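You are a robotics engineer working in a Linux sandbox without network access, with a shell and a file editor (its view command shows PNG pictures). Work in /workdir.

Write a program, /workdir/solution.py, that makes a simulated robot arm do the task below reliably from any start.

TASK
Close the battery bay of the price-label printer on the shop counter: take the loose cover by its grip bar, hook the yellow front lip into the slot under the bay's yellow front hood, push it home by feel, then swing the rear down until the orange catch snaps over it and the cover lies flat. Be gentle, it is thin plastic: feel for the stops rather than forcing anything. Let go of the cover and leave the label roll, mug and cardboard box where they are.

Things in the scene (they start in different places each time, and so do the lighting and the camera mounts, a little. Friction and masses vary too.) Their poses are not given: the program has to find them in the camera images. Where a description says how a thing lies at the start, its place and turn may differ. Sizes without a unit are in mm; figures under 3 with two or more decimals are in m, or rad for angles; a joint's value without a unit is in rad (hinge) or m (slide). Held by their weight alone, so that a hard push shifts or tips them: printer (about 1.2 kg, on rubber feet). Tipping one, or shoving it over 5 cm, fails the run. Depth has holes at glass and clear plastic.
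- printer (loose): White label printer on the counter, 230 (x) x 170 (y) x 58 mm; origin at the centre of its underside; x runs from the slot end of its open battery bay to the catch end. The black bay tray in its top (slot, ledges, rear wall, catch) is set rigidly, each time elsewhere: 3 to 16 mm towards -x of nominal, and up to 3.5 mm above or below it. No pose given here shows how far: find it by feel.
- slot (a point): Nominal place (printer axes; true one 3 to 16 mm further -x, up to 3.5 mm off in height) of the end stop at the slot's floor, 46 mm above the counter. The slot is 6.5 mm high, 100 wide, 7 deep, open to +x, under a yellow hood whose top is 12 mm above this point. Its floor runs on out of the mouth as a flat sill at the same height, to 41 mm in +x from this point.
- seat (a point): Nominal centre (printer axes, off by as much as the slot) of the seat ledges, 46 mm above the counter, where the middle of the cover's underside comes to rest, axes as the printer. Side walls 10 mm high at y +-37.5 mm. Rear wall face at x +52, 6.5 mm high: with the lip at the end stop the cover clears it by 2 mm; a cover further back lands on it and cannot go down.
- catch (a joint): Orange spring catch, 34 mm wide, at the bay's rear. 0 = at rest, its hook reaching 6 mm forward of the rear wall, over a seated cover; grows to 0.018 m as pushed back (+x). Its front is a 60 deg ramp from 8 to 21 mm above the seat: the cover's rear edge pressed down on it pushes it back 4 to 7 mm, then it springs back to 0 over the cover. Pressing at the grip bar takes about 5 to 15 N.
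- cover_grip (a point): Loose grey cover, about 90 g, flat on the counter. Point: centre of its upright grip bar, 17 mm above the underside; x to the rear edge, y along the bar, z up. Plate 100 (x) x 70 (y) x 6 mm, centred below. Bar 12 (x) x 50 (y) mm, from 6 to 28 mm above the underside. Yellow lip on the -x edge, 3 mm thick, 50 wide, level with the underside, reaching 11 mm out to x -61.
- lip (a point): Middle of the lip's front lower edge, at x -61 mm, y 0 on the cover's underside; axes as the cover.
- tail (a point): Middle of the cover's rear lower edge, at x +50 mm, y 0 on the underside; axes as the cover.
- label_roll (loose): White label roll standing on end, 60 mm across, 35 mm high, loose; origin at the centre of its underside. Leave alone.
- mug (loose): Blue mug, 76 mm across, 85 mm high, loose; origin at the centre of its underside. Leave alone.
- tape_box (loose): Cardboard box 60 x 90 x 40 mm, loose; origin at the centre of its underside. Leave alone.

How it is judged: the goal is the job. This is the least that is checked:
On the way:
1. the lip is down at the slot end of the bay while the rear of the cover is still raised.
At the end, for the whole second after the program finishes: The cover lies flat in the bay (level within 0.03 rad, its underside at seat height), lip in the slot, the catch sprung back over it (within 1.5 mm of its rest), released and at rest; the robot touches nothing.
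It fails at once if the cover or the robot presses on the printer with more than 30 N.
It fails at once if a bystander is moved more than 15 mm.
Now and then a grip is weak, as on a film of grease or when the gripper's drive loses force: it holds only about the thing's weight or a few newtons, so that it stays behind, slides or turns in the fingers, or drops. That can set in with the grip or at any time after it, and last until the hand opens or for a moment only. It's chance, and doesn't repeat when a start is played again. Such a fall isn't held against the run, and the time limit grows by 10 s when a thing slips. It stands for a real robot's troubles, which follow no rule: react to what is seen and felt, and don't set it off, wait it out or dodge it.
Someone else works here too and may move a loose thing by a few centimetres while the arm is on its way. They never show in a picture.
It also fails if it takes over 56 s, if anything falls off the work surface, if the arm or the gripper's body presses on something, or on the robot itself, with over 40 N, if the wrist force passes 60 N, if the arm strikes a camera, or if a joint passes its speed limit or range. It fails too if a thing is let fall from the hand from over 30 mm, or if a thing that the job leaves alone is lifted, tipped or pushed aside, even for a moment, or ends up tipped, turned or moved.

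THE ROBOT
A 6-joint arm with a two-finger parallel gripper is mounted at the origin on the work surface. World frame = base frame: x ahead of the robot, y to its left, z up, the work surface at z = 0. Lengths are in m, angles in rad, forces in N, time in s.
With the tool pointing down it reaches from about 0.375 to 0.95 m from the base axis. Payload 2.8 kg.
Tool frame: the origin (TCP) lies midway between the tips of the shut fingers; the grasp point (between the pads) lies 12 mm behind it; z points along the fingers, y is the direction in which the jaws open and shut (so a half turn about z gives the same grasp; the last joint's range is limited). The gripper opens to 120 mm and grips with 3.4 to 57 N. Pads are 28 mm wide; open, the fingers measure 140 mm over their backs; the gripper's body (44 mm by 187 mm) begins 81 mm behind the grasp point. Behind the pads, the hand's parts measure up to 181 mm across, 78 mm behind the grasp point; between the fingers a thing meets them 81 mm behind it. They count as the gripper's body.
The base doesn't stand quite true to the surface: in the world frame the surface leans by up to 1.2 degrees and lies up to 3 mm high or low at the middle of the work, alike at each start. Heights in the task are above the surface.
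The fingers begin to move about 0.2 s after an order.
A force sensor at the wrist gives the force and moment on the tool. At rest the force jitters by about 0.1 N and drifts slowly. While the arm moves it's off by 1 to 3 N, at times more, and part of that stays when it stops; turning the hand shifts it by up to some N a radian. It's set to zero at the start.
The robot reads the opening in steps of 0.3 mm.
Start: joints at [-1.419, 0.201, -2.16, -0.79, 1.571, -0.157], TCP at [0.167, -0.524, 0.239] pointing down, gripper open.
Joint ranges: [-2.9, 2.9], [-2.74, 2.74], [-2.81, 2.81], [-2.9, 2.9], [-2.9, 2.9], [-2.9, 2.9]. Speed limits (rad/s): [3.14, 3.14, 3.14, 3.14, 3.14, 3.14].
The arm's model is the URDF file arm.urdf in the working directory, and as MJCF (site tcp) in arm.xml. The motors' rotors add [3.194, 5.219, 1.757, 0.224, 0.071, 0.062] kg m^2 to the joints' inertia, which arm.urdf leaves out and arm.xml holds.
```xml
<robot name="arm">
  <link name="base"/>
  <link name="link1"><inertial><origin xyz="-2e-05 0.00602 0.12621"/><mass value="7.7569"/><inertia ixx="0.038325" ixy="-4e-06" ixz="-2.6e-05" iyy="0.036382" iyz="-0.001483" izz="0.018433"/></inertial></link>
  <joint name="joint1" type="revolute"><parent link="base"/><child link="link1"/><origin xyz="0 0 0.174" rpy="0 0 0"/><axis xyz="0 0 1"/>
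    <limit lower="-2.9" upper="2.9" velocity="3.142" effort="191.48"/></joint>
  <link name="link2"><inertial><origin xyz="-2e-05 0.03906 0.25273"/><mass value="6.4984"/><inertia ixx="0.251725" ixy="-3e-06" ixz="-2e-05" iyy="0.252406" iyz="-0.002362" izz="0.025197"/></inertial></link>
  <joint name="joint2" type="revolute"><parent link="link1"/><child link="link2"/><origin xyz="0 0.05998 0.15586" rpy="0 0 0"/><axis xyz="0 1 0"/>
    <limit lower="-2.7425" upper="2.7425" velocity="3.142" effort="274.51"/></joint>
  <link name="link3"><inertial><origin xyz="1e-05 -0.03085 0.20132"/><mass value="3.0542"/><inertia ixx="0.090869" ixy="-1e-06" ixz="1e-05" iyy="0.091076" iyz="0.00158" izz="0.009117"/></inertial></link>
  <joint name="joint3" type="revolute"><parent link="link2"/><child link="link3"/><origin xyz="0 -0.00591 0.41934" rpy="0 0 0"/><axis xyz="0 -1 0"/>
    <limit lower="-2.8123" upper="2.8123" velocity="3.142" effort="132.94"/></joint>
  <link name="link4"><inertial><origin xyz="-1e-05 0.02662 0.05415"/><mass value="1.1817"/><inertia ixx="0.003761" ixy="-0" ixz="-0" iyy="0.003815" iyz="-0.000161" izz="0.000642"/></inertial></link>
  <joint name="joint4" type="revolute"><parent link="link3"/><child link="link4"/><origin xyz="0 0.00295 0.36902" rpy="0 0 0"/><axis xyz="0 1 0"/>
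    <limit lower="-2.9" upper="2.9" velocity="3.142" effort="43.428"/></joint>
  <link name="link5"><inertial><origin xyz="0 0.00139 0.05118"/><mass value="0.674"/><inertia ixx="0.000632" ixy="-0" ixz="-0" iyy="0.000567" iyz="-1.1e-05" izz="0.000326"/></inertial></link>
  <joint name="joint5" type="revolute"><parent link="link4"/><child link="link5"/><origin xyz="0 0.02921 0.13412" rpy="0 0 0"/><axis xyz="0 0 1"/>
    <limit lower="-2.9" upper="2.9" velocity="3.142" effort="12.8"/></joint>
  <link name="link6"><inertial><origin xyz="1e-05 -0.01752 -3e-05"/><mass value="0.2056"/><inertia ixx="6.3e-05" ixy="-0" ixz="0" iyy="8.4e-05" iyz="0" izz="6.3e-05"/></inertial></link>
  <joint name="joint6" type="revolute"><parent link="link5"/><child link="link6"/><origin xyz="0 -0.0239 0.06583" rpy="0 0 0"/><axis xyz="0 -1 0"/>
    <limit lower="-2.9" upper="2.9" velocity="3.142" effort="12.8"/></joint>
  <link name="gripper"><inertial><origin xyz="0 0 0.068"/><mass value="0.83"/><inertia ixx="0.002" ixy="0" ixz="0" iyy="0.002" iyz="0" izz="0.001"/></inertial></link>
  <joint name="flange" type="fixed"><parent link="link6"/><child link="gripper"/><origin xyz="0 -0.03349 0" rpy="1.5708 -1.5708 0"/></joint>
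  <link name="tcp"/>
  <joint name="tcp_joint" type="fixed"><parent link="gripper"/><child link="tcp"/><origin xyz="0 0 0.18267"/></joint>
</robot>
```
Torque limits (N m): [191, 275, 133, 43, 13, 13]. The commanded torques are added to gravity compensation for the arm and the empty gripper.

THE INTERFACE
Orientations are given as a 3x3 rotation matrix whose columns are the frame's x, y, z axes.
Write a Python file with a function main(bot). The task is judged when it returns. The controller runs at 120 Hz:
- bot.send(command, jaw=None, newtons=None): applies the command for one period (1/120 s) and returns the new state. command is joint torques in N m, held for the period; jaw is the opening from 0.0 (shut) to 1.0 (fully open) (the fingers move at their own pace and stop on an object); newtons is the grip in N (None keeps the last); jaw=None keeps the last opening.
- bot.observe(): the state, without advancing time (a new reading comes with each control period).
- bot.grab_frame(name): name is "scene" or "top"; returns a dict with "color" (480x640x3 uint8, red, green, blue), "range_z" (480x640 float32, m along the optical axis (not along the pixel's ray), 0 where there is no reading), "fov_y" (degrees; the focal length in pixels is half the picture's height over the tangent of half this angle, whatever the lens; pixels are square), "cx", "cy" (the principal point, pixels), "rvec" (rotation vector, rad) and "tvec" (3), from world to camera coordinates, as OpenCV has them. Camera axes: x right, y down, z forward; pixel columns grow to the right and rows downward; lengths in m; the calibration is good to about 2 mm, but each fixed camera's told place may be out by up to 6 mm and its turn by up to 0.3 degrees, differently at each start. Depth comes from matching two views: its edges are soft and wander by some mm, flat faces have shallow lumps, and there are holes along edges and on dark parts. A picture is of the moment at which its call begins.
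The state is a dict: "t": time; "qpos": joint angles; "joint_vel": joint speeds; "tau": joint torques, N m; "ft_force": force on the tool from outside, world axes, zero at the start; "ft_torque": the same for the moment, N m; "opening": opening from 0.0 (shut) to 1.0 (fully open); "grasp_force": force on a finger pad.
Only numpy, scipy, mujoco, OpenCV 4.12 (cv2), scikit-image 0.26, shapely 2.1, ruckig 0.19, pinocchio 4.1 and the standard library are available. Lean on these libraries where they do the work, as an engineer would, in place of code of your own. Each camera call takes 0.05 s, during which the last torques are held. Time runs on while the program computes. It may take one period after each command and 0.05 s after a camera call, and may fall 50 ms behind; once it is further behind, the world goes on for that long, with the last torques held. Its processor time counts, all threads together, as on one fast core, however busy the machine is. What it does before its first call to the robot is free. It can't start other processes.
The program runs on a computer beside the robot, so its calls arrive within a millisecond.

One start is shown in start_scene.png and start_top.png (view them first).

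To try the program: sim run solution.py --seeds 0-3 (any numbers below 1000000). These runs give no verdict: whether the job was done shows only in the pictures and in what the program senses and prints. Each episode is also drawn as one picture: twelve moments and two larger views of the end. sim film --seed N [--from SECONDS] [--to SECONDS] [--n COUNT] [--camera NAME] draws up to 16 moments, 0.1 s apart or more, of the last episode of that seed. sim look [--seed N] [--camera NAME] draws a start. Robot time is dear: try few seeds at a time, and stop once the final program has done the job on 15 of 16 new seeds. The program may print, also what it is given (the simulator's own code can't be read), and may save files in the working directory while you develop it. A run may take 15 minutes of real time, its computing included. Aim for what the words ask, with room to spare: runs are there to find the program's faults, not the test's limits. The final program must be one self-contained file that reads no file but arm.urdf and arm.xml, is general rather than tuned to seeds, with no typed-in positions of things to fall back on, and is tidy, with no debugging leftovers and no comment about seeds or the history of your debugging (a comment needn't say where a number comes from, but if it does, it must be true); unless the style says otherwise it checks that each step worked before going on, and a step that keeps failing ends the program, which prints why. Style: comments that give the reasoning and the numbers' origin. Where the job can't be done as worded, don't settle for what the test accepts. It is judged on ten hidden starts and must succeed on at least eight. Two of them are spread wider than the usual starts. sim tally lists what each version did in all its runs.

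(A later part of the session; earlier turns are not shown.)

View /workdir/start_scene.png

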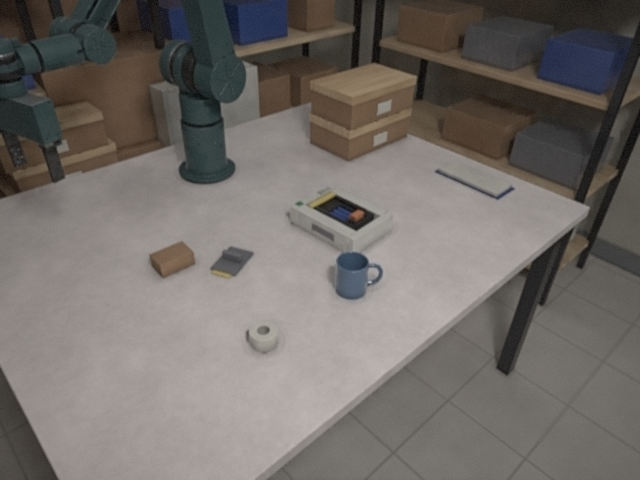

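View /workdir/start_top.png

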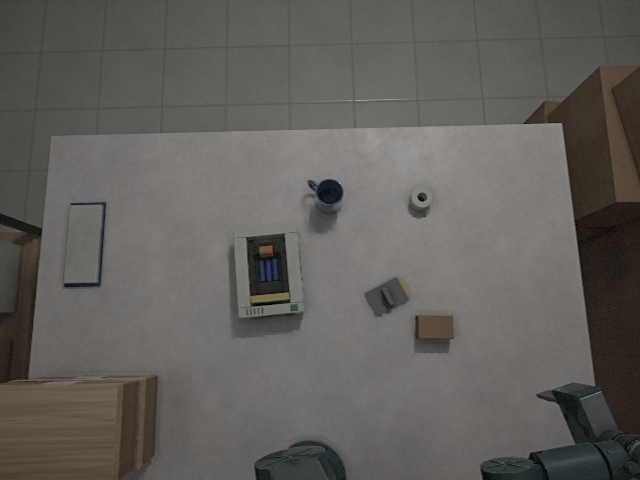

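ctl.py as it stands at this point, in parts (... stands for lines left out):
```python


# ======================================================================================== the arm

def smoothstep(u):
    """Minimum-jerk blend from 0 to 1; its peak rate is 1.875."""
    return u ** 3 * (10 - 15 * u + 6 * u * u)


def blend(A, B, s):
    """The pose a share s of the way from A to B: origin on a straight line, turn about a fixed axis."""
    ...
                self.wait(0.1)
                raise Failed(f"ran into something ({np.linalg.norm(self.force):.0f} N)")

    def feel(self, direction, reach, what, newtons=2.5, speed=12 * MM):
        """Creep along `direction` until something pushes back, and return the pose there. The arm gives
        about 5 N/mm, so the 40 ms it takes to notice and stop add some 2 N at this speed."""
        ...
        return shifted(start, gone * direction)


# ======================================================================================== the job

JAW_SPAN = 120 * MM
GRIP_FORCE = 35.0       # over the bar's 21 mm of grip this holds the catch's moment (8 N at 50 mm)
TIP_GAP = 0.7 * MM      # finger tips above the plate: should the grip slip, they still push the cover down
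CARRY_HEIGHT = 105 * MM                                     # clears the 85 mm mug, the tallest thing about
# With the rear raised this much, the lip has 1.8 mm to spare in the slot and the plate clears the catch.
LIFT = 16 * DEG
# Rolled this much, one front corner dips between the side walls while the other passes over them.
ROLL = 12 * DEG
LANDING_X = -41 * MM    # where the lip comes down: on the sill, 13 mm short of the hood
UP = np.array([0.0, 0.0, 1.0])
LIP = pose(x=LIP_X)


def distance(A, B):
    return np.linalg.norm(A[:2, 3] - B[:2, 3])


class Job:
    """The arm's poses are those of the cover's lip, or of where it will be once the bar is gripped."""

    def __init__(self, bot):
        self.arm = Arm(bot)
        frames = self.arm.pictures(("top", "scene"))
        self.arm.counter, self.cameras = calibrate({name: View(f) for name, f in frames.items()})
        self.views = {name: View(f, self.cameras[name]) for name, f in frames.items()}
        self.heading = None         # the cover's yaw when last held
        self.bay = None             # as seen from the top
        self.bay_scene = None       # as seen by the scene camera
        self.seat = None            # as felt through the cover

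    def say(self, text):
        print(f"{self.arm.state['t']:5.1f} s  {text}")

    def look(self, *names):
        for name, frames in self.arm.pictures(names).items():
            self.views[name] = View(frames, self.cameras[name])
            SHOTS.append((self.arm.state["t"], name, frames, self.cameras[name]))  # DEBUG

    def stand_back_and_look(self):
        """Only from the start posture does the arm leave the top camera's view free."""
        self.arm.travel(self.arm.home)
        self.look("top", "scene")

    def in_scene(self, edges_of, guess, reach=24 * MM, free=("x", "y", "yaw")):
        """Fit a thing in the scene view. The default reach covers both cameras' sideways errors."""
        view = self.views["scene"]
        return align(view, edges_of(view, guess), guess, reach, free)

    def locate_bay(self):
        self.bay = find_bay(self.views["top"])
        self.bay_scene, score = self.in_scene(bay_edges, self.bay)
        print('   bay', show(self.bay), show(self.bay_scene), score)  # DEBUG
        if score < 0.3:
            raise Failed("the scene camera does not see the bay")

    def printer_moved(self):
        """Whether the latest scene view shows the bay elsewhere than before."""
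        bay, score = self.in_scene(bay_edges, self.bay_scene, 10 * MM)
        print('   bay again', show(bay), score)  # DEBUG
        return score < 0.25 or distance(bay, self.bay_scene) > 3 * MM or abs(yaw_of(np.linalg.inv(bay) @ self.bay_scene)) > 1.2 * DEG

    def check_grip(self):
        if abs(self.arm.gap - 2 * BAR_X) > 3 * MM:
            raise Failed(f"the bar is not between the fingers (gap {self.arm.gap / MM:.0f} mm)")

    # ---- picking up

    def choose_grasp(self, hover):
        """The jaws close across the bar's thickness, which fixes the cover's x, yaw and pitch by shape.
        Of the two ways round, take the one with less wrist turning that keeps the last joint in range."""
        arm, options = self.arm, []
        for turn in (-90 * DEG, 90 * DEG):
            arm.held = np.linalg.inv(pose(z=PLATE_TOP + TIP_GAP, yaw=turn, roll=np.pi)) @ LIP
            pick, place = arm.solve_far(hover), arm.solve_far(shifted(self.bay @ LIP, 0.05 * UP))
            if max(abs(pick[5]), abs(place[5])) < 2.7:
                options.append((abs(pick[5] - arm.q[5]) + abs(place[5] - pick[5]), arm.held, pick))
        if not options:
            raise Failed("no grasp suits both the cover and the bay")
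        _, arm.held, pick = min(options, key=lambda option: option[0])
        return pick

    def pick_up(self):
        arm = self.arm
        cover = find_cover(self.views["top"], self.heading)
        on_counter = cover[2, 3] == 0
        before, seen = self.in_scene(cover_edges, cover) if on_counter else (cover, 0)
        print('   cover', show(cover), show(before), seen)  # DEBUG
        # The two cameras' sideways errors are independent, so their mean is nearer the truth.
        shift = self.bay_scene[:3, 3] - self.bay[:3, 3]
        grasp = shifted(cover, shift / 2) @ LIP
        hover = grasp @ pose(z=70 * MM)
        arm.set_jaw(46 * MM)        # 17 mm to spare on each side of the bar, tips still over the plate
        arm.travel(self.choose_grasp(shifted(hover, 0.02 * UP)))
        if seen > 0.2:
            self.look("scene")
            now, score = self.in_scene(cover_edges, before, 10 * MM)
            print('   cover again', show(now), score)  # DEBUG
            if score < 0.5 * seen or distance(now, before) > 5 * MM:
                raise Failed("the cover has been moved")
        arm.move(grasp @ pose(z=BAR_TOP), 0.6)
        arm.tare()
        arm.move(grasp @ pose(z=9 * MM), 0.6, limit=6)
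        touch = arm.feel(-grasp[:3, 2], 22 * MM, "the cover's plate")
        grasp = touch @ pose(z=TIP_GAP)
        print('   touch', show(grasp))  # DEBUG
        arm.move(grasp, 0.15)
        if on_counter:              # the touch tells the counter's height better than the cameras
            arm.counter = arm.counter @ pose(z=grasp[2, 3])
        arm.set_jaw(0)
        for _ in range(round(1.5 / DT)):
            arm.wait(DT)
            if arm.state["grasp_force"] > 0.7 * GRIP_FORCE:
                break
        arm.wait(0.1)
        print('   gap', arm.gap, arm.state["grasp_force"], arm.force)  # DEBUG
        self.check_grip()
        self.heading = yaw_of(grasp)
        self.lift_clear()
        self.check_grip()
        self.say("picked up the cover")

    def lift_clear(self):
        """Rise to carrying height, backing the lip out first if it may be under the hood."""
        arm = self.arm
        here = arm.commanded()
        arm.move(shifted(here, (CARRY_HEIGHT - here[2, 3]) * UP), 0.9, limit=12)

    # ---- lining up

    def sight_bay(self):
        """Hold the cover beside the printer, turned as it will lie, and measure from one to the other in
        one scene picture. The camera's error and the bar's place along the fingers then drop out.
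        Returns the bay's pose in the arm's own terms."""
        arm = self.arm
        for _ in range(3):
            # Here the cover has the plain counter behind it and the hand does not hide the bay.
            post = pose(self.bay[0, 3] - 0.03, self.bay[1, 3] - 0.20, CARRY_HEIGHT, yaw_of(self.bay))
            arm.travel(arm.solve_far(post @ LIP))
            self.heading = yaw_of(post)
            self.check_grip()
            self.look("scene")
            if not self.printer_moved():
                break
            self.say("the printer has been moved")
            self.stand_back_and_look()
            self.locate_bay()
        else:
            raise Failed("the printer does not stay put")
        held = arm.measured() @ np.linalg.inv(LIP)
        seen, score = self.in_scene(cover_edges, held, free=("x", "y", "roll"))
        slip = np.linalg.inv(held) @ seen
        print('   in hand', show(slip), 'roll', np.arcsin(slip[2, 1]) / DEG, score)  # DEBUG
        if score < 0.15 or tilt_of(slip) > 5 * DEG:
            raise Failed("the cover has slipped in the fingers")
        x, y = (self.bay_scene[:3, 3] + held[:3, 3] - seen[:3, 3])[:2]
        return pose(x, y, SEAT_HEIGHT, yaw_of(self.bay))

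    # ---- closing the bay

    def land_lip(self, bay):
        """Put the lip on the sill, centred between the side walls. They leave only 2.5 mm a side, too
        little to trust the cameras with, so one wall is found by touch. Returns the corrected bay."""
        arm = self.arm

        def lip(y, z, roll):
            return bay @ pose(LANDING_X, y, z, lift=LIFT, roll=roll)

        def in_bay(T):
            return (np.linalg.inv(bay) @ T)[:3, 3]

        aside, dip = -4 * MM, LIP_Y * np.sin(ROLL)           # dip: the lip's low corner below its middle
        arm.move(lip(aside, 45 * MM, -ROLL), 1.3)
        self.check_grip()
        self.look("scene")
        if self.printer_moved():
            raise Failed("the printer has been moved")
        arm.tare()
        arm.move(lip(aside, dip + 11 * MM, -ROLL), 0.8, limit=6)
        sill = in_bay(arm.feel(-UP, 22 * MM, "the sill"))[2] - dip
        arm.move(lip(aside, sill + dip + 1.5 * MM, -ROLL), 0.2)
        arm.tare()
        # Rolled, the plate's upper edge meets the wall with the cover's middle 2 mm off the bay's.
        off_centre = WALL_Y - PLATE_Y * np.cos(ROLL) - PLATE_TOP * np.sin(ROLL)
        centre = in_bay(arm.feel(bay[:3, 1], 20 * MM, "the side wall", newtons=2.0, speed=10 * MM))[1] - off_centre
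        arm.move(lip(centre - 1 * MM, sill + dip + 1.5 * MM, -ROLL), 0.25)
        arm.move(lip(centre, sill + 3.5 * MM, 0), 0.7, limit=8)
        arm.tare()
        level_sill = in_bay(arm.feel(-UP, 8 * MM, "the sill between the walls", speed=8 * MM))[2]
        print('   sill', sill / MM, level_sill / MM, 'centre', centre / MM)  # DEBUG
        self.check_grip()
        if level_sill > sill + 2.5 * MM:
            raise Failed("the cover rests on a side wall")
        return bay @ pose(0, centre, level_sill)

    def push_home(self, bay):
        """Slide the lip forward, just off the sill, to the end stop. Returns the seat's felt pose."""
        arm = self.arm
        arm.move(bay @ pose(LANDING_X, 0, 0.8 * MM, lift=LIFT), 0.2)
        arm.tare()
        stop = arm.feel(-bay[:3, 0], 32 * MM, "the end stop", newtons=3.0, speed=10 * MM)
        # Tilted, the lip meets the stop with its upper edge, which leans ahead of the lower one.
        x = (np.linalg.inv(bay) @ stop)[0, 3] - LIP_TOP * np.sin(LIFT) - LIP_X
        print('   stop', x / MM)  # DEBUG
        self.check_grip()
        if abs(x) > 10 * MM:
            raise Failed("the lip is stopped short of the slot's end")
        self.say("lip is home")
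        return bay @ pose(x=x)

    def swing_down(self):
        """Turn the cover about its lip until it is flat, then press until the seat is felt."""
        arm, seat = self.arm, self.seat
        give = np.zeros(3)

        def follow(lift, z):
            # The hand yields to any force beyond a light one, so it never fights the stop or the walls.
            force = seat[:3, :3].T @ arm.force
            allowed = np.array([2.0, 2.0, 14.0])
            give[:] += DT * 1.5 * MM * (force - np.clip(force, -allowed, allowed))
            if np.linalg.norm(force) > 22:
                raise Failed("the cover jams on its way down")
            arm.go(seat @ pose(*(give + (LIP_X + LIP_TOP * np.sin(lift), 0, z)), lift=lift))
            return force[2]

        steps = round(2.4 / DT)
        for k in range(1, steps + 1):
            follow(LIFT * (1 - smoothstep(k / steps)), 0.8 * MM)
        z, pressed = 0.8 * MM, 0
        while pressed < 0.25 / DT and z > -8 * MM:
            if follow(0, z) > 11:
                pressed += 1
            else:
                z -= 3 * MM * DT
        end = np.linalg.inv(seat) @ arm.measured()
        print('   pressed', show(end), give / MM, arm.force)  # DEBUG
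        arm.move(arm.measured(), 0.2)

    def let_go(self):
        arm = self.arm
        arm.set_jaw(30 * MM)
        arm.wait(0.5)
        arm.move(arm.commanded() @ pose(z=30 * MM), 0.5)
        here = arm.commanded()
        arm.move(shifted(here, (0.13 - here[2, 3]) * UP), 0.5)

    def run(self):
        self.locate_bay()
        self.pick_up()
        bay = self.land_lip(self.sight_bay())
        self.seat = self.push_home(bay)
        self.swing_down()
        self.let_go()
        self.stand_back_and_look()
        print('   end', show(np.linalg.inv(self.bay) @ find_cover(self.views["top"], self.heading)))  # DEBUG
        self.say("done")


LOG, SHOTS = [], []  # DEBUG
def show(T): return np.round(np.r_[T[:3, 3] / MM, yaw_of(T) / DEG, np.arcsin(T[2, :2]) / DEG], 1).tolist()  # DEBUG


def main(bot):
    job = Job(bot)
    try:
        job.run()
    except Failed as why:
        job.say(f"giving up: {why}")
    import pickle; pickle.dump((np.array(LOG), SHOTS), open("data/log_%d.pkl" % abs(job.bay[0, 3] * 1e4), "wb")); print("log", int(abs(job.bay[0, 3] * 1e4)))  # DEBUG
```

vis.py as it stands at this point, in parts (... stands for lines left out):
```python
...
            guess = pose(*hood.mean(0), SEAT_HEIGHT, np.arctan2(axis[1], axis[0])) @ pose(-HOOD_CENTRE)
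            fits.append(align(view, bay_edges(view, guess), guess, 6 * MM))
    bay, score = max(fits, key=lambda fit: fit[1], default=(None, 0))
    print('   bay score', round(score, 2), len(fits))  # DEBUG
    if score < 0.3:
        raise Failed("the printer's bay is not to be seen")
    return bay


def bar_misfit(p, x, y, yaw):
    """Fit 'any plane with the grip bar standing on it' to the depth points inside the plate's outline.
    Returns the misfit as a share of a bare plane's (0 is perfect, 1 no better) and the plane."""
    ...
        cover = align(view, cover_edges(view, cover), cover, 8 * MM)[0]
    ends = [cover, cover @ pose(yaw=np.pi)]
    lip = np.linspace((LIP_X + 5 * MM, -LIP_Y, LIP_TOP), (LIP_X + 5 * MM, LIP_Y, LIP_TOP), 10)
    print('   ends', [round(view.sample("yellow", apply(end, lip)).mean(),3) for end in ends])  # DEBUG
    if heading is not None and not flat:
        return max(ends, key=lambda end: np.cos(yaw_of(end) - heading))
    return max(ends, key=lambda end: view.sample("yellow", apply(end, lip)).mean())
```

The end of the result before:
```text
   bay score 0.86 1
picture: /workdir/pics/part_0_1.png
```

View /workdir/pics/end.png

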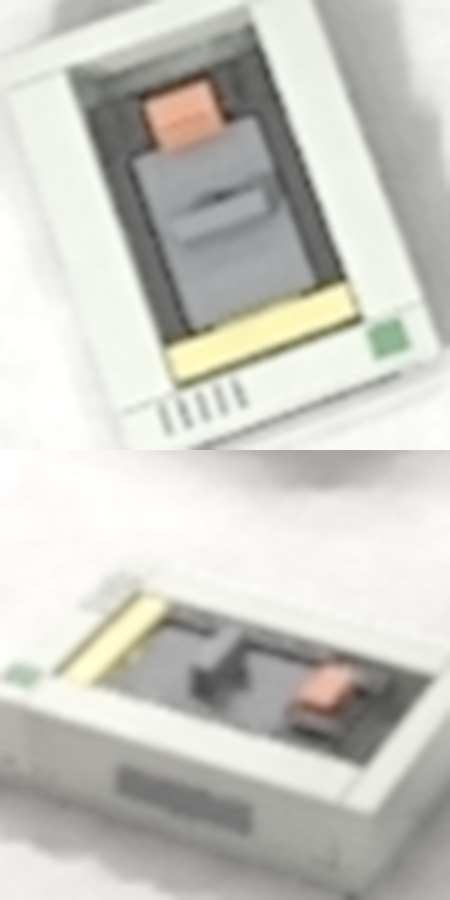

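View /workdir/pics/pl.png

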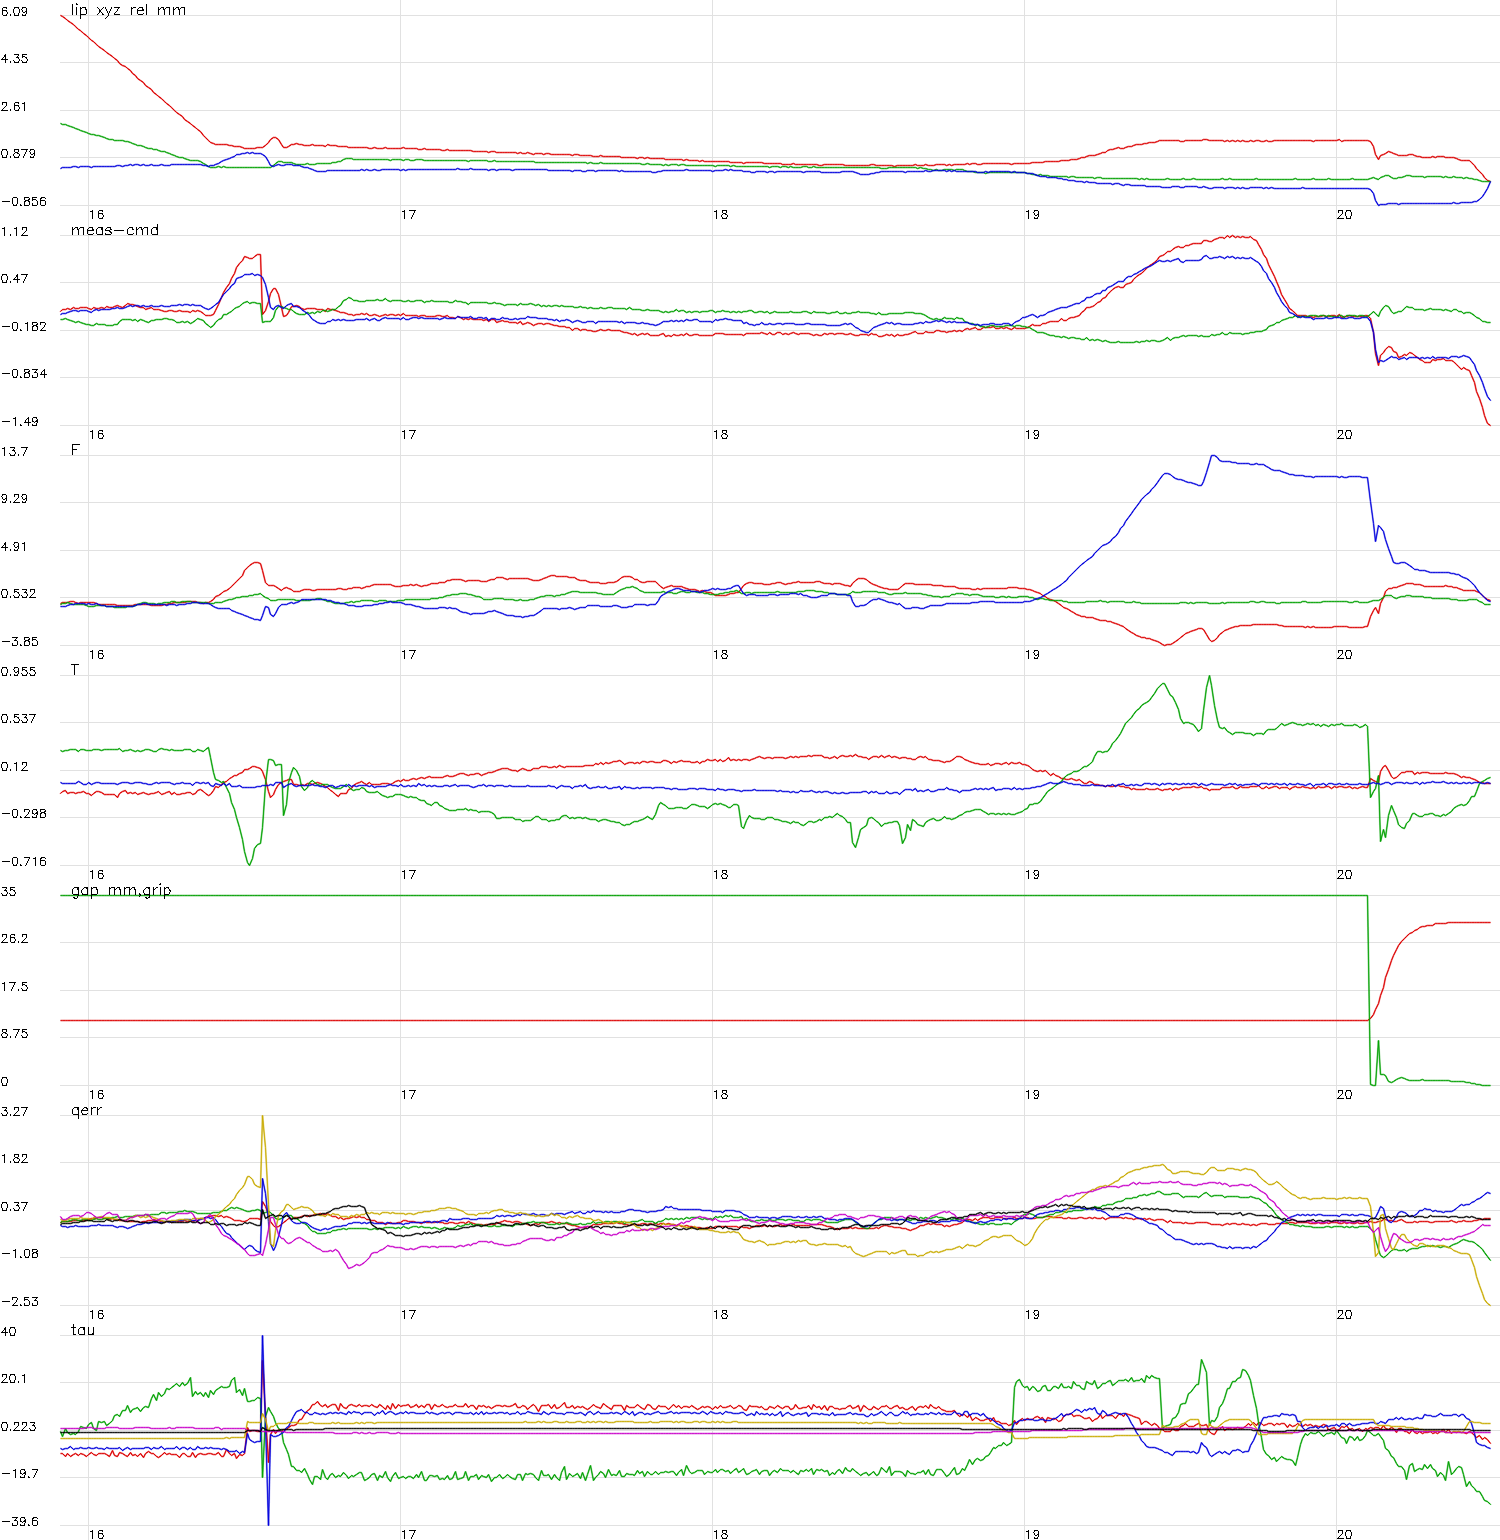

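```bash
cd /workdir; python - <<'E'
s=open('ctl.py').read()
# --- arm additions
s=s.replace('''    def feel(self''','''    def comply(self, seconds):
        """Stay in place, but drift away from any force beyond 1.5 N."""
        for _ in range(round(seconds / DT)):
            self.go(shifted(self.commanded(), DT * YIELD * (self.force - np.clip(self.force, -1.5, 1.5))))

    def feel(self''')
s=s.replace('''# ======================================================================================== the arm
''','''# ======================================================================================== the arm

JAW_SPAN = 120 * MM
GRIP_FORCE = 30.0       # N; over the 21 mm of bar in the pads this holds the catch's moment (8 N at 50 mm)
YIELD = 1.5 * MM        # per second and newton; against the arm's 5 N/mm a force fades in about 0.15 s

''')
s=s[:s.index("# ======================================================================================== the job")]
s+='''# ======================================================================================== the job

TIP_GAP = 0.7 * MM      # finger tips above the plate: should the grip slip, they still push the cover down
CARRY_HEIGHT = 110 * MM                                     # clears the 85 mm mug, the tallest thing about
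# With the rear raised this much, the lip has 1.8 mm to spare in the slot and the plate clears the catch.
LIFT = 16 * DEG
# Rolled this much, one front corner dips between the side walls while the other passes over them.
ROLL = 12 * DEG
LANDING_X = -41 * MM    # where the lip comes down: on the sill, 13 mm short of the hood
SKIM = 0.8 * MM         # the lip slides this far above its touch height, so that no friction masks the stop
MAX_FAILURES = 5
UP = np.array([0.0, 0.0, 1.0])
LIP = pose(x=LIP_X)


def relative(A, B):
    """Pose B in the frame of pose A."""
    return np.linalg.inv(A) @ B


def distance(A, B):
    return np.linalg.norm(A[:2, 3] - B[:2, 3])


class Job:
    """The arm's poses are those of the cover's lip, or of where it will be once the bar is gripped."""

    def __init__(self, bot):
        self.arm = Arm(bot)
        frames = self.arm.pictures(("top", "scene"))
        self.arm.counter, self.cameras = calibrate({name: View(f) for name, f in frames.items()})
        self.views = {name: View(f, self.cameras[name]) for name, f in frames.items()}
        self.bay = self.bay_scene = None    # the bay as the top camera and the scene camera see it
        self.catch_at_rest = None
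        self.seat_height = SEAT_HEIGHT      # nominal until it has been felt
        self.heading = None                 # the cover's yaw when last held
        self.free_spot = None               # where the cover last lay on the counter
        self.hooked = False                 # the lip may be under the hood

    def say(self, text):
        print(f"{self.arm.state['t']:5.1f} s  {text}")

    # ---- looking

    def look(self, *names):
        for name, frames in self.arm.pictures(names).items():
            self.views[name] = View(frames, self.cameras[name])
            SHOTS.append((self.arm.state["t"], name, frames, self.cameras[name]))  # DEBUG

    def stand_back_and_look(self):
        """From the start posture the arm hides nothing from either camera."""
        self.arm.travel(self.arm.home)
        self.look("top", "scene")

    def in_scene(self, edges_of, guess, reach=24 * MM, free=("x", "y", "yaw")):
        """Fit a thing in the scene view. The default reach covers both cameras' sideways errors."""
        view = self.views["scene"]
        return align(view, edges_of(view, guess), guess, reach, free)

    def locate_bay(self):
        bay = find_bay(self.views["top"])
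        bay_scene, score = self.in_scene(bay_edges, bay)
        print('   bay', show(bay), show(bay_scene), round(score, 2))  # DEBUG
        if score < 0.3:
            raise Failed("the scene camera does not see the bay")
        self.bay, self.bay_scene = bay, bay_scene
        self.catch_at_rest = catch_position(self.views["top"], bay)

    def printer_moved(self):
        """Whether the latest scene view shows the bay elsewhere than before."""
        bay, score = self.in_scene(bay_edges, self.bay_scene, 10 * MM)
        print('   bay again', show(relative(self.bay_scene, bay)), round(score, 2))  # DEBUG
        return (score < 0.25 or distance(bay, self.bay_scene) > 4 * MM
                or abs(yaw_of(relative(self.bay_scene, bay))) > 1.5 * DEG)

    def is_closed(self, cover):
        """A cover that is not latched either rests on the ramp, its rear 15 mm up, or holds the catch
        back by 4 mm or more. The limits lie halfway to those."""
        top = self.views["top"]
        bay = align(top, bay_edges(top, self.bay), self.bay, 10 * MM)[0]
        tail = apply(cover, (PLATE_X, 0, 0))[2] - self.seat_height
        catch = catch_position(top, bay) - self.catch_at_rest
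        print('   closed?', show(relative(bay, cover)), 'tail', round(tail / MM, 1), 'catch', round(catch / MM, 2), round(self.catch_at_rest / MM, 1), 'printer', show(relative(self.bay, bay)))  # DEBUG
        return distance(bay, cover) < 8 * MM and abs(tail) < 7.5 * MM and abs(catch) < 2 * MM

    # ---- gripping and letting go

    def holding(self):
        return self.arm.jaw == 0 and self.arm.gap > 2 * MM

    def check_grip(self):
        if abs(self.arm.gap - 2 * BAR_X) > 3 * MM:
            raise Failed(f"the bar is not between the fingers (gap {self.arm.gap / MM:.0f} mm)")

    def choose_grasp(self, hover):
        """The jaws close across the bar's thickness, which fixes the cover's x, yaw and lift by shape.
        Of the two ways round, take the one with less wrist turning that keeps the last joint in range.
        Sets the held frame, and returns the joint angles for `hover`."""
        arm, options = self.arm, []
        for turn in (-90 * DEG, 90 * DEG):
            arm.held = relative(pose(z=PLATE_TOP + TIP_GAP, yaw=turn, roll=np.pi), LIP)
            pick, place = arm.solve_far(hover), arm.solve_far(self.bay @ LIP)
            if max(abs(pick[5]), abs(place[5])) < 2.7:
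                options.append((abs(pick[5] - arm.q[5]) + abs(place[5] - pick[5]), arm.held, pick))
        if not options:
            raise Failed("no grasp suits both the cover and the bay")
        _, arm.held, pick = min(options, key=lambda option: option[0])
        return pick

    def pick_up(self, cover):
        arm = self.arm
        on_counter = cover[2, 3] == 0
        in_bay = relative(self.bay, cover)
        between_walls = distance(cover, self.bay) < 25 * MM and abs(yaw_of(in_bay)) < 10 * DEG
        if between_walls:           # the walls give its yaw better than depth does
            cover = cover @ pose(yaw=-yaw_of(in_bay))
        before, seen = self.in_scene(cover_edges, cover) if on_counter else (cover, 0)
        print('   cover', show(cover), show(before), round(seen, 2))  # DEBUG
        # The two cameras' sideways errors are independent, so their mean is nearer the truth.
        grasp = shifted(cover, (self.bay_scene[:3, 3] - self.bay[:3, 3]) / 2) @ LIP
        arm.set_jaw(46 * MM)        # 17 mm to spare on each side of the bar, tips still over the plate
        arm.travel(self.choose_grasp(shifted(grasp @ pose(z=50 * MM), 45 * MM * UP)))
        if seen > 0.2:              # else the scene camera cannot help, and the grip check has to tell
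            self.look("scene")
            now, score = self.in_scene(cover_edges, before, 10 * MM)
            print('   cover again', show(relative(before, now)), round(score, 2))  # DEBUG
            if score < 0.5 * seen or distance(now, before) > 5 * MM:
                raise Failed("the cover has been moved")
        arm.tare()
        arm.move(grasp @ pose(z=BAR_TOP + 5 * MM), 0.6, limit=10)
        arm.move(grasp @ pose(z=9 * MM), 0.6, limit=7)
        self.take_hold(22 * MM)
        if on_counter:              # the touch tells the counter's height better than the cameras
            print('   counter', round(arm.commanded()[2, 3] / MM, 1))  # DEBUG
            arm.counter = arm.counter @ pose(z=arm.commanded()[2, 3])
            self.free_spot = arm.commanded() @ np.linalg.inv(LIP)
        self.hooked = between_walls and (in_bay @ LIP)[0, 3] < HOOD_MOUTH + 6 * MM
        self.lift_clear()
        self.say("picked up the cover")
        if not on_counter:
            self.regrip()

    def take_hold(self, reach):
        """Feel for the plate with the open fingers' tips, then close on the bar: softly and giving way at
        first, since a cover that is wedged in the bay cannot slide to meet the fingers."""
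        arm = self.arm
        arm.tare()
        touch = arm.feel(-arm.commanded()[:3, 2], reach, "the cover's plate")
        arm.move(touch @ pose(z=TIP_GAP), 0.15)
        arm.newtons = 5.0
        for gap in np.linspace(arm.gap, 0, 12):
            arm.set_jaw(gap)
            arm.comply(0.05)
        for newtons in np.linspace(5.0, GRIP_FORCE, 6):
            arm.newtons = newtons
            arm.comply(0.05)
        print('   gap', round(arm.gap / MM, 1), arm.state["grasp_force"], arm.force.round(1))  # DEBUG
        try:
            self.check_grip()
        except Failed:
            self.open_jaws()        # still where it lay, so nothing falls
            raise
        self.heading = yaw_of(touch)

    def open_jaws(self):
        self.arm.set_jaw(32 * MM)
        self.arm.wait(0.4)          # the fingers start 0.2 s after the order

    def rise(self, height, limit=np.inf):
        here = self.arm.commanded()
        if here[2, 3] < height - MM:
            self.arm.move(shifted(here, (height - here[2, 3]) * UP), 0.8, limit)

    def lift_clear(self):
        """Rise to carrying height with the cover. If its lip may be under the hood, it first leaves the
        way it went in. The force limit is well under the printer's weight of 12 N."""
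        arm = self.arm
        try:
            if self.hooked:
                self.hooked = False
                here = arm.commanded()
                raised = pose(*here[:3, 3], yaw_of(here), LIFT)
                arm.move(raised, 0.8, limit=8)
                arm.move(shifted(raised, 13 * MM * pose(yaw=yaw_of(here))[:3, 0]), 0.5, limit=8)
            self.rise(CARRY_HEIGHT, limit=8)
        except Failed:
            if arm.commanded()[2, 3] < PRINTER_TOP + 10 * MM and distance(arm.commanded(), self.bay) < 0.1:
                self.open_jaws()    # it is caught in the bay: leave it there rather than pull
            raise
        self.check_grip()

    def regrip(self):
        """Set the cover down on the counter and take it afresh, so that it is square in the fingers."""
        arm = self.arm
        if self.free_spot is None:
            raise Failed("no free spot is known to set the cover down on")
        # It fits its old spot either way round; take the way that leaves the wrist more range.
        spot = min((self.free_spot @ pose(yaw=turn) @ LIP for turn in (0, np.pi)),
                   key=lambda T: abs(arm.solve_far(T)[5]))
        arm.travel(arm.solve_far(shifted(spot, CARRY_HEIGHT * UP)))
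        self.heading = yaw_of(spot)
        if not self.holding():
            raise Failed("the cover has dropped")
        arm.tare()
        arm.move(shifted(spot, 18 * MM * UP), 0.9, limit=8)     # it may hang that much lower than it did
        arm.tare()
        touch = arm.feel(-UP, 24 * MM, "the counter", speed=15 * MM)
        arm.move(shifted(touch, 1.5 * MM * UP), 0.15)
        self.open_jaws()
        self.take_hold(touch[2, 3] + 8 * MM)
        self.lift_clear()
        self.say("took the cover afresh")

    def let_go(self):
        arm = self.arm
        self.open_jaws()
        arm.move(arm.commanded() @ pose(z=30 * MM), 0.4)        # along the fingers, until clear of the bar
        self.rise(CARRY_HEIGHT)

    # ---- lining up

    def sight_bay(self):
        """Hold the cover beside the printer, turned as it will lie, and measure from one to the other in
        one scene picture. The camera's error and the bar's place along the fingers then drop out.
        Returns the bay's pose in the arm's own terms."""
        arm = self.arm
        for _ in range(3):
            # Here the cover has the plain counter behind it and the hand does not hide the bay.
            post = pose(self.bay[0, 3] - 0.03, self.bay[1, 3] - 0.20, CARRY_HEIGHT, yaw_of(self.bay))
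            arm.travel(arm.solve_far(post @ LIP))
            self.check_grip()
            self.heading = yaw_of(post)
            self.look("scene")
            if not self.printer_moved():
                break
            self.say("the printer has been moved")
            self.stand_back_and_look()
            self.locate_bay()
        else:
            raise Failed("the printer does not stay put")
        held = arm.measured() @ np.linalg.inv(LIP)
        seen, score = self.in_scene(cover_edges, held, free=("x", "y", "roll"))
        print('   in hand', show(relative(held, seen)), round(score, 2))  # DEBUG
        if score < 0.15 or tilt_of(relative(held, seen)) > 5 * DEG:
            raise Failed("the cover has slipped in the fingers")
        x, y = (self.bay_scene[:3, 3] + held[:3, 3] - seen[:3, 3])[:2]
        return pose(x, y, SEAT_HEIGHT, yaw_of(self.bay))

    # ---- closing the bay

    def land_lip(self, bay):
        """Put the lip on the sill, centred between the side walls. They leave only 2.5 mm a side, too
        little to trust the cameras with, so one wall is found by touch. Returns the corrected bay."""
        arm = self.arm

        def lip(y, z, roll):
            return bay @ pose(LANDING_X, y, z, lift=LIFT, roll=roll)

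        def feel(axis, direction, *args, **kwargs):
            return relative(bay, arm.feel(direction, *args, **kwargs))[axis, 3]

        aside = -4 * MM                     # with the 2.5 mm of play, allows for a 6 mm error in sighting
        dip = LIP_Y * np.sin(ROLL)          # the lip's low corner below its middle
        arm.move(lip(aside, 55 * MM, -ROLL), 1.2)
        self.check_grip()
        self.look("scene")
        if self.printer_moved():
            raise Failed("the printer has been moved")
        arm.tare()
        arm.move(lip(aside, dip + 9 * MM, -ROLL), 0.9, limit=6)
        sill = feel(2, -UP, 18 * MM, "the sill") - dip
        self.check_grip()
        if sill > 6.5 * MM:                 # the tray is set at most 3.5 mm high
            raise Failed("the lip touched down above the sill")
        arm.move(lip(aside, sill + dip + 1.5 * MM, -ROLL), 0.2)
        arm.tare()
        wall = feel(1, bay[:3, 1], 16 * MM, "the side wall", newtons=2.0, speed=10 * MM)
        # Rolled, the plate meets the wall with its upper edge.
        centre = wall - (WALL_Y - PLATE_Y * np.cos(ROLL) - PLATE_TOP * np.sin(ROLL))
        arm.move(lip(centre, sill + dip + 1.5 * MM, -ROLL), 0.25)
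        arm.move(lip(centre, sill + 4 * MM, 0), 0.7, limit=6)
        arm.tare()
        level_sill = feel(2, -UP, 8 * MM, "the sill between the walls", speed=8 * MM)
        print('   sill', round(sill / MM, 1), 'diff', round((level_sill - sill) / MM, 1), 'centre', round(centre / MM, 1))  # DEBUG
        self.check_grip()
        if abs(level_sill - sill) > 2.5 * MM:
            raise Failed("the cover has turned in the fingers or rests on a side wall")
        return bay @ pose(0, centre, level_sill)

    def push_home(self, bay):
        """Slide the lip forward to the end stop. Returns the seat's felt pose."""
        arm = self.arm
        arm.move(bay @ pose(LANDING_X, 0, SKIM, lift=LIFT), 0.2)
        arm.tare()
        self.hooked = True
        # 3 N is well short of what slides the printer on its rubber feet.
        stop = arm.feel(-bay[:3, 0], 32 * MM, "the end stop", newtons=3.0, speed=10 * MM)
        arm.move(stop, 0.15)
        # Tilted, the lip meets the stop with its upper edge, which leans ahead of the lower one.
        x = relative(bay, stop)[0, 3] - LIP_TOP * np.sin(LIFT) - LIP_X
        print('   stop', round(x / MM, 1))  # DEBUG
        self.check_grip()
        if x > 10 * MM:
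            raise Failed("the lip is stopped short of the slot")
        self.say("the lip is home")
        return bay @ pose(x=x)

    def swing_down(self, seat):
        """Turn the cover about its lip until it is flat, then press until the seat is felt."""
        arm = self.arm
        give = np.zeros(3)
        allowed = np.array([2.0, 2.0, 15.0])    # N; the task gives 15 N as the most the catch takes

        def follow(lift, z):
            """One step, giving way to more than the allowed force. Returns the force from below."""
            force = seat[:3, :3].T @ arm.force
            give[:] += DT * YIELD * (force - np.clip(force, -allowed, allowed))
            if np.linalg.norm(force) > 20 or give[2] > 1.5 * MM:
                arm.move(shifted(arm.measured(), 2 * MM * UP), 0.15)
                raise Failed("the cover does not go down")
            arm.go(seat @ pose(*(give + (LIP_X + LIP_TOP * np.sin(lift), 0, z)), lift=lift))
            return force[2]

        steps = round(2.2 / DT)
        for k in range(1, steps + 1):
            follow(LIFT * (1 - smoothstep(k / steps)), SKIM)
        # Seated means a firm push back at the sill's height. Higher up it is still the catch pushing.
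        z = SKIM
        while True:
            push, height = follow(0, z), relative(seat, arm.measured())[2, 3]
            if push > 8 and height < 0.5 * MM or push > 14 and height < 1.5 * MM:
                break
            if z < -8 * MM:
                raise Failed("did not feel the seat")
            z -= 3 * MM * DT
        arm.wait(0.15)
        print('   pressed', show(relative(seat @ LIP, arm.measured())), (give / MM).round(1), arm.force.round(1))  # DEBUG
        arm.move(shifted(arm.measured(), 0.7 * MM * UP), 0.2)
        self.seat_height = seat[2, 3]
        self.hooked = False
        self.say("the cover is down")

    # ---- the whole

    def attempt(self):
        """One try, from whatever state the last one left. Ends with the arm clear and the bay checked."""
        if self.bay is None:
            self.locate_bay()
        if self.holding():
            self.lift_clear()
            self.regrip()
        else:
            cover = find_cover(self.views["top"], self.heading)
            if self.heading is not None and self.is_closed(cover):
                return
            self.pick_up(cover)
        self.swing_down(self.push_home(self.land_lip(self.sight_bay())))
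        self.let_go()
        self.stand_back_and_look()
        if not self.is_closed(find_cover(self.views["top"], self.heading)):
            raise Failed("the cover is not latched")

    def run(self):
        for _ in range(MAX_FAILURES):
            try:
                self.attempt()
                self.say("done: the cover is flat and the catch is at rest over it")
                return
            except Failed as why:
                self.say(f"failed: {why}")
            self.arm.wait(0.1)
            if not self.holding():
                if not np.allclose(self.arm.q, self.arm.home):
                    self.let_go()
                self.stand_back_and_look()
        self.say(f"giving up after {MAX_FAILURES} failed tries, for the reasons above")


LOG, SHOTS = [], []  # DEBUG
def show(T): return np.round(np.r_[T[:3, 3] / MM, yaw_of(T) / DEG, np.arcsin(T[2, :2]) / DEG], 1).tolist()  # DEBUG


def main(bot):
    job = Job(bot)  # DEBUG
    job.run()  # DEBUG
    import pickle; pickle.dump((np.array(LOG), SHOTS), open("data/log_%d.pkl" % abs(job.bay[0, 3] * 1e4), "wb")); print("log", int(abs(job.bay[0, 3] * 1e4)), 'weak s', round((lambda L: ((L[:, 14] < 27) & (abs(L[:, 13] - .012) < .002)).sum() * DT)(np.array(LOG)), 1)); return  # DEBUG
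    Job(bot).run()
'''
open('ctl.py','w').write(s)
s=open('vis.py').read()
s=s.replace('''def bar_misfit''','''def catch_position(view, bay):
    """x of the catch's rear edge in the bay frame: its sharpest step from light to dark."""
    rear = edge((0, -CATCH_Y + 4 * MM, CATCH_TOP), (0, CATCH_Y - 4 * MM, CATCH_TOP), (1, 0))
    xs = CATCH_REAR + np.arange(-5, 12, 0.1) * MM
    return xs[np.argmax(edge_score(view, rear, [bay @ pose(x) for x in xs]))]


def bar_misfit''')
s=s.replace("""    print('   ends', [round(view.sample("yellow", apply(end, lip)).mean(),3) for end in ends])  # DEBUG
""","").replace("""    print('   bay score', round(score, 2), len(fits))  # DEBUG
""","")
open('vis.py','w').write(s)
E
cat vis.py ctl.py > dev.py; sim run dev.py --seeds 2-5
```

```text
seed 2: ran (29.5 s, 0.5 s of it while the program computed)
  peaks (forces smoothed over 0.04 s; joint_speed as a share of its limit): {'wrist_N': 7.65, 'joint_speed': 0.77}; upsets: ['cover was moved 19 mm at 1.1 s']
  printed:
       bay [472.2, 219.2, 46.0, -13.9, 0.0, 0.0] [466.8, 224.6, 46.0, -13.7, 0.0, 0.0] 0.64
       cover misfits 51 [0.04 0.38 0.51]
       raw [ 5.117e+02 -3.594e+02  5.000e-01] [35.8  1.1  0.3]
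       cover [509.0, -359.0, 0.0, -140.7, 0.0, 0.0] [505.4, -357.2, 0.0, -140.2, 0.0, 0.0] 0.44
       cover again [-7.0, 3.6, 0.0, -0.3, 0.0, 0.0] 0.18
      1.6 s  failed: the cover has been moved
       cover misfits 51 [0.06 0.46 0.53]
       raw [ 529.2 -368.4   -0. ] [41.9  1.6 -1.2]
       cover [525.5, -368.1, 0.0, -140.5, 0.0, 0.0] [522.1, -365.9, 0.0, -140.8, 0.0, 0.0] 0.44
       cover again [0.0, 0.1, 0.0, -0.1, 0.0, 0.0] 0.44
       gap 11.9 30.00001609325409 [-0.2 -0.1  0.1]
       counter -2.0
      9.8 s  picked up the cover
       bay again [0.3, -0.1, 0.0, 0.2, 0.0, 0.0] 0.63
       in hand [-7.8, 11.0, -0.0, 0.0, 0.0, -0.7] 0.35
       bay again [0.0, -0.3, 0.0, 0.6, 0.0, 0.0] 0.52
       sill 0.0 diff -0.2 centre -1.1
       stop -4.3
     20.6 s  the lip is home
       pressed [0.6, 0.5, 0.2, -0.0, 0.1, 0.1] [0.4 0.  0. ] [-1.7 -0.8  8.7]
     23.5 s  the cover is down
       cover misfits 51 [0.06 0.5  0.42]
       raw [472.9 220.7  47.3] [164.    0.2   1.3]
       closed? [0.1, 1.6, 1.3, -2.1, -0.2, -1.3] tail 1.3 catch -0.3 71.8 printer [0.1, -0.0, 0.0, 0.0, 0.0, 0.0]
     27.8 s  done: the cover is flat and the catch is at rest over it
    log 4722 weak s 0.2
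seed 3: stopped at 66.00 s: out of time (66.0 s, 0.34 s of it while the program computed)
  peaks (forces smoothed over 0.04 s; joint_speed as a share of its limit): {'wrist_N': 5.43, 'joint_speed': 0.71}; upsets: ['cover was moved 25 mm at 1.1 s']
  printed:
       bay [493.6, 15.2, 46.0, 4.5, 0.0, 0.0] [494.0, 18.0, 46.0, 4.8, 0.0, 0.0] 0.69
       cover misfits 50 [0.06 0.47 0.51]
       raw [ 5.701e+02 -3.653e+02  1.000e-01] [32.2 -0.1  0.2]
       cover [568.1, -366.1, 0.0, 41.4, 0.0, 0.0] [566.1, -365.2, 0.0, 42.1, 0.0, 0.0] 0.38
       cover again [4.7, 24.6, 0.0, -0.6, 0.0, 0.0] 0.38
      1.7 s  failed: the cover has been moved
       cover misfits 53 [0.12 0.5  0.52]
       raw [ 558.9 -344.    -0.8] [43.7  0.9  1.9]
       cover [555.7, -344.9, 0.0, 41.1, 0.0, 0.0] [553.1, -344.0, 0.0, 41.6, 0.0, 0.0] 0.4
       cover again [0.0, 0.0, 0.0, -0.0, 0.0, 0.0] 0.37
       gap 11.9 29.998362958431244 [-0.1 -0.1 -0. ]
       counter -1.0
     10.0 s  picked up the cover
       bay again [0.4, -0.1, 0.0, 0.3, 0.0, 0.0] 0.68
       in hand [-8.6, -0.9, 0.0, -0.0, -0.0, -2.4] 0.25
       bay again [-0.0, -0.3, 0.0, 0.6, 0.0, 0.0] 0.58
       sill 1.5 diff 0.4 centre -2.6
     20.4 s  failed: did not feel the end stop
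       gap 11.9 29.99763697385788 [-0.1 -0.2 -0.2]
     29.1 s  took the cover afresh
       bay again [0.5, -0.2, 0.0, 0.2, 0.0, 0.0] 0.68
       in hand [-10.4, 0.7, -0.0, 0.0, 0.0, -1.2] 0.26
       bay again [-0.2, -0.2, 0.0, 0.3, 0.0, 0.0] 0.58
       sill -1.1 diff 0.6 centre -1.0
     39.9 s  failed: did not feel the end stop
       gap 11.9 29.998616874217987 [ 0.1 -0.  -0.2]
     48.6 s  took the cover afresh
       bay again [0.7, -0.1, 0.0, 0.1, 0.0, 0.0] 0.68
       in hand [-9.3, 0.1, 0.0, -0.0, 0.0, -1.2] 0.26
       bay again [-0.0, -0.3, 0.0, 0.5, 0.0, 0.0] 0.58
       sill -1.3 diff 0.7 centre -1.3
     59.3 s  failed: did not feel the end stop
seed 4: ran (26.93 s, 0.34 s of it while the program computed)
  peaks (forces smoothed over 0.04 s; joint_speed as a share of its limit): {'wrist_N': 8.6, 'joint_speed': 0.77}
  printed:
       bay [604.2, 93.3, 46.0, -14.4, 0.0, 0.0] [605.6, 93.1, 46.0, -14.0, 0.0, 0.0] 0.55
       cover misfits 49 [0.07 0.48 0.51]
       raw [ 5.282e+02 -2.156e+02 -2.000e-01] [ 1.635e+02 -1.000e-01  1.600e+00]
       cover [527.9, -215.6, 0.0, 160.9, 0.0, 0.0] [529.7, -217.6, 0.0, 161.3, 0.0, 0.0] 0.44
       cover again [-0.1, 0.1, 0.0, -0.0, 0.0, 0.0] 0.48
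       gap 11.9 29.997552931308746 [-0.4  0.   0.5]
       counter -0.7
      6.5 s  picked up the cover
       bay again [-0.0, 0.0, 0.0, 0.0, 0.0, 0.0] 0.61
       in hand [-5.5, -1.0, 0.0, -0.0, -0.0, -2.3] 0.52
       bay again [-0.2, -0.2, 0.0, 0.3, 0.0, 0.0] 0.59
       sill -2.2 diff 0.9 centre -0.3
       stop -3.5
     18.4 s  the lip is home
       pressed [0.9, 0.5, 0.2, -0.0, 0.1, 0.1] [0.5 0.  0. ] [-2.6  0.   9.1]
     21.4 s  the cover is down
       cover misfits 48 [0.06 0.46 0.5 ]
       raw [606.6  94.2  45.3] [162.4   1.7  -1.2]
       closed? [2.4, 1.5, -0.7, -3.3, -1.7, 1.2] tail -0.9 catch 0.2 71.7 printer [-0.3, -0.0, 0.0, 0.1, 0.0, 0.0]
     25.3 s  done: the cover is flat and the catch is at rest over it
    log 6041 weak s 0.2
seed 5: ran (26.17 s, 0.35 s of it while the program computed)
  peaks (forces smoothed over 0.04 s; joint_speed as a share of its limit): {'wrist_N': 9.06, 'joint_speed': 0.77}
  printed:
       bay [620.0, 58.6, 46.0, -6.7, 0.0, 0.0] [623.8, 57.6, 46.0, -6.3, 0.0, 0.0] 0.68
       cover misfits 51 [0.08 0.46 0.5 ]
       raw [ 584.7 -177.8    0.8] [46.4  1.3  2.4]
       cover [583.0, -180.3, 0.0, -133.5, 0.0, 0.0] [586.6, -181.6, 0.0, -132.2, 0.0, 0.0] 0.44
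       cover again [-0.0, -0.1, 0.0, -0.2, 0.0, 0.0] 0.46
       gap 11.9 29.997130036354065 [-0.1 -0.   0.4]
       counter 0.5
      6.6 s  picked up the cover
       bay again [0.0, 0.0, 0.0, 0.0, 0.0, 0.0] 0.69
       in hand [0.3, -6.1, 0.0, 0.0, -0.0, -2.6] 0.44
       bay again [-0.1, -0.0, 0.0, 0.1, 0.0, 0.0] 0.55
       sill -2.2 diff 1.3 centre -0.7
       stop -3.1
     17.7 s  the lip is home
       pressed [1.1, 0.2, 0.1, -0.0, 0.1, 0.0] [0.4 0.  0. ] [-2.2 -0.1  8.8]
     20.7 s  the cover is down
       cover misfits 49 [0.06 0.45 0.5 ]
       raw [623.6  59.6  45.2] [168.2  -0.9  -0.8]
       closed? [3.6, 1.3, -0.8, -5.1, 0.9, 0.8] tail 0.9 catch -0.2 72.1 printer [-0.1, 0.0, 0.0, -0.0, 0.0, 0.0]
     24.5 s  done: the cover is flat and the catch is at rest over it
    log 6200 weak s 0.2
seed 2 drawn, picture: /workdir/pics/film_16_2.png
seed 3 drawn, picture: /workdir/pics/film_16_3.png
seed 4 drawn, picture: /workdir/pics/film_16_4.png
seed 5 drawn, picture: /workdir/pics/film_16_5.png
4 run
```

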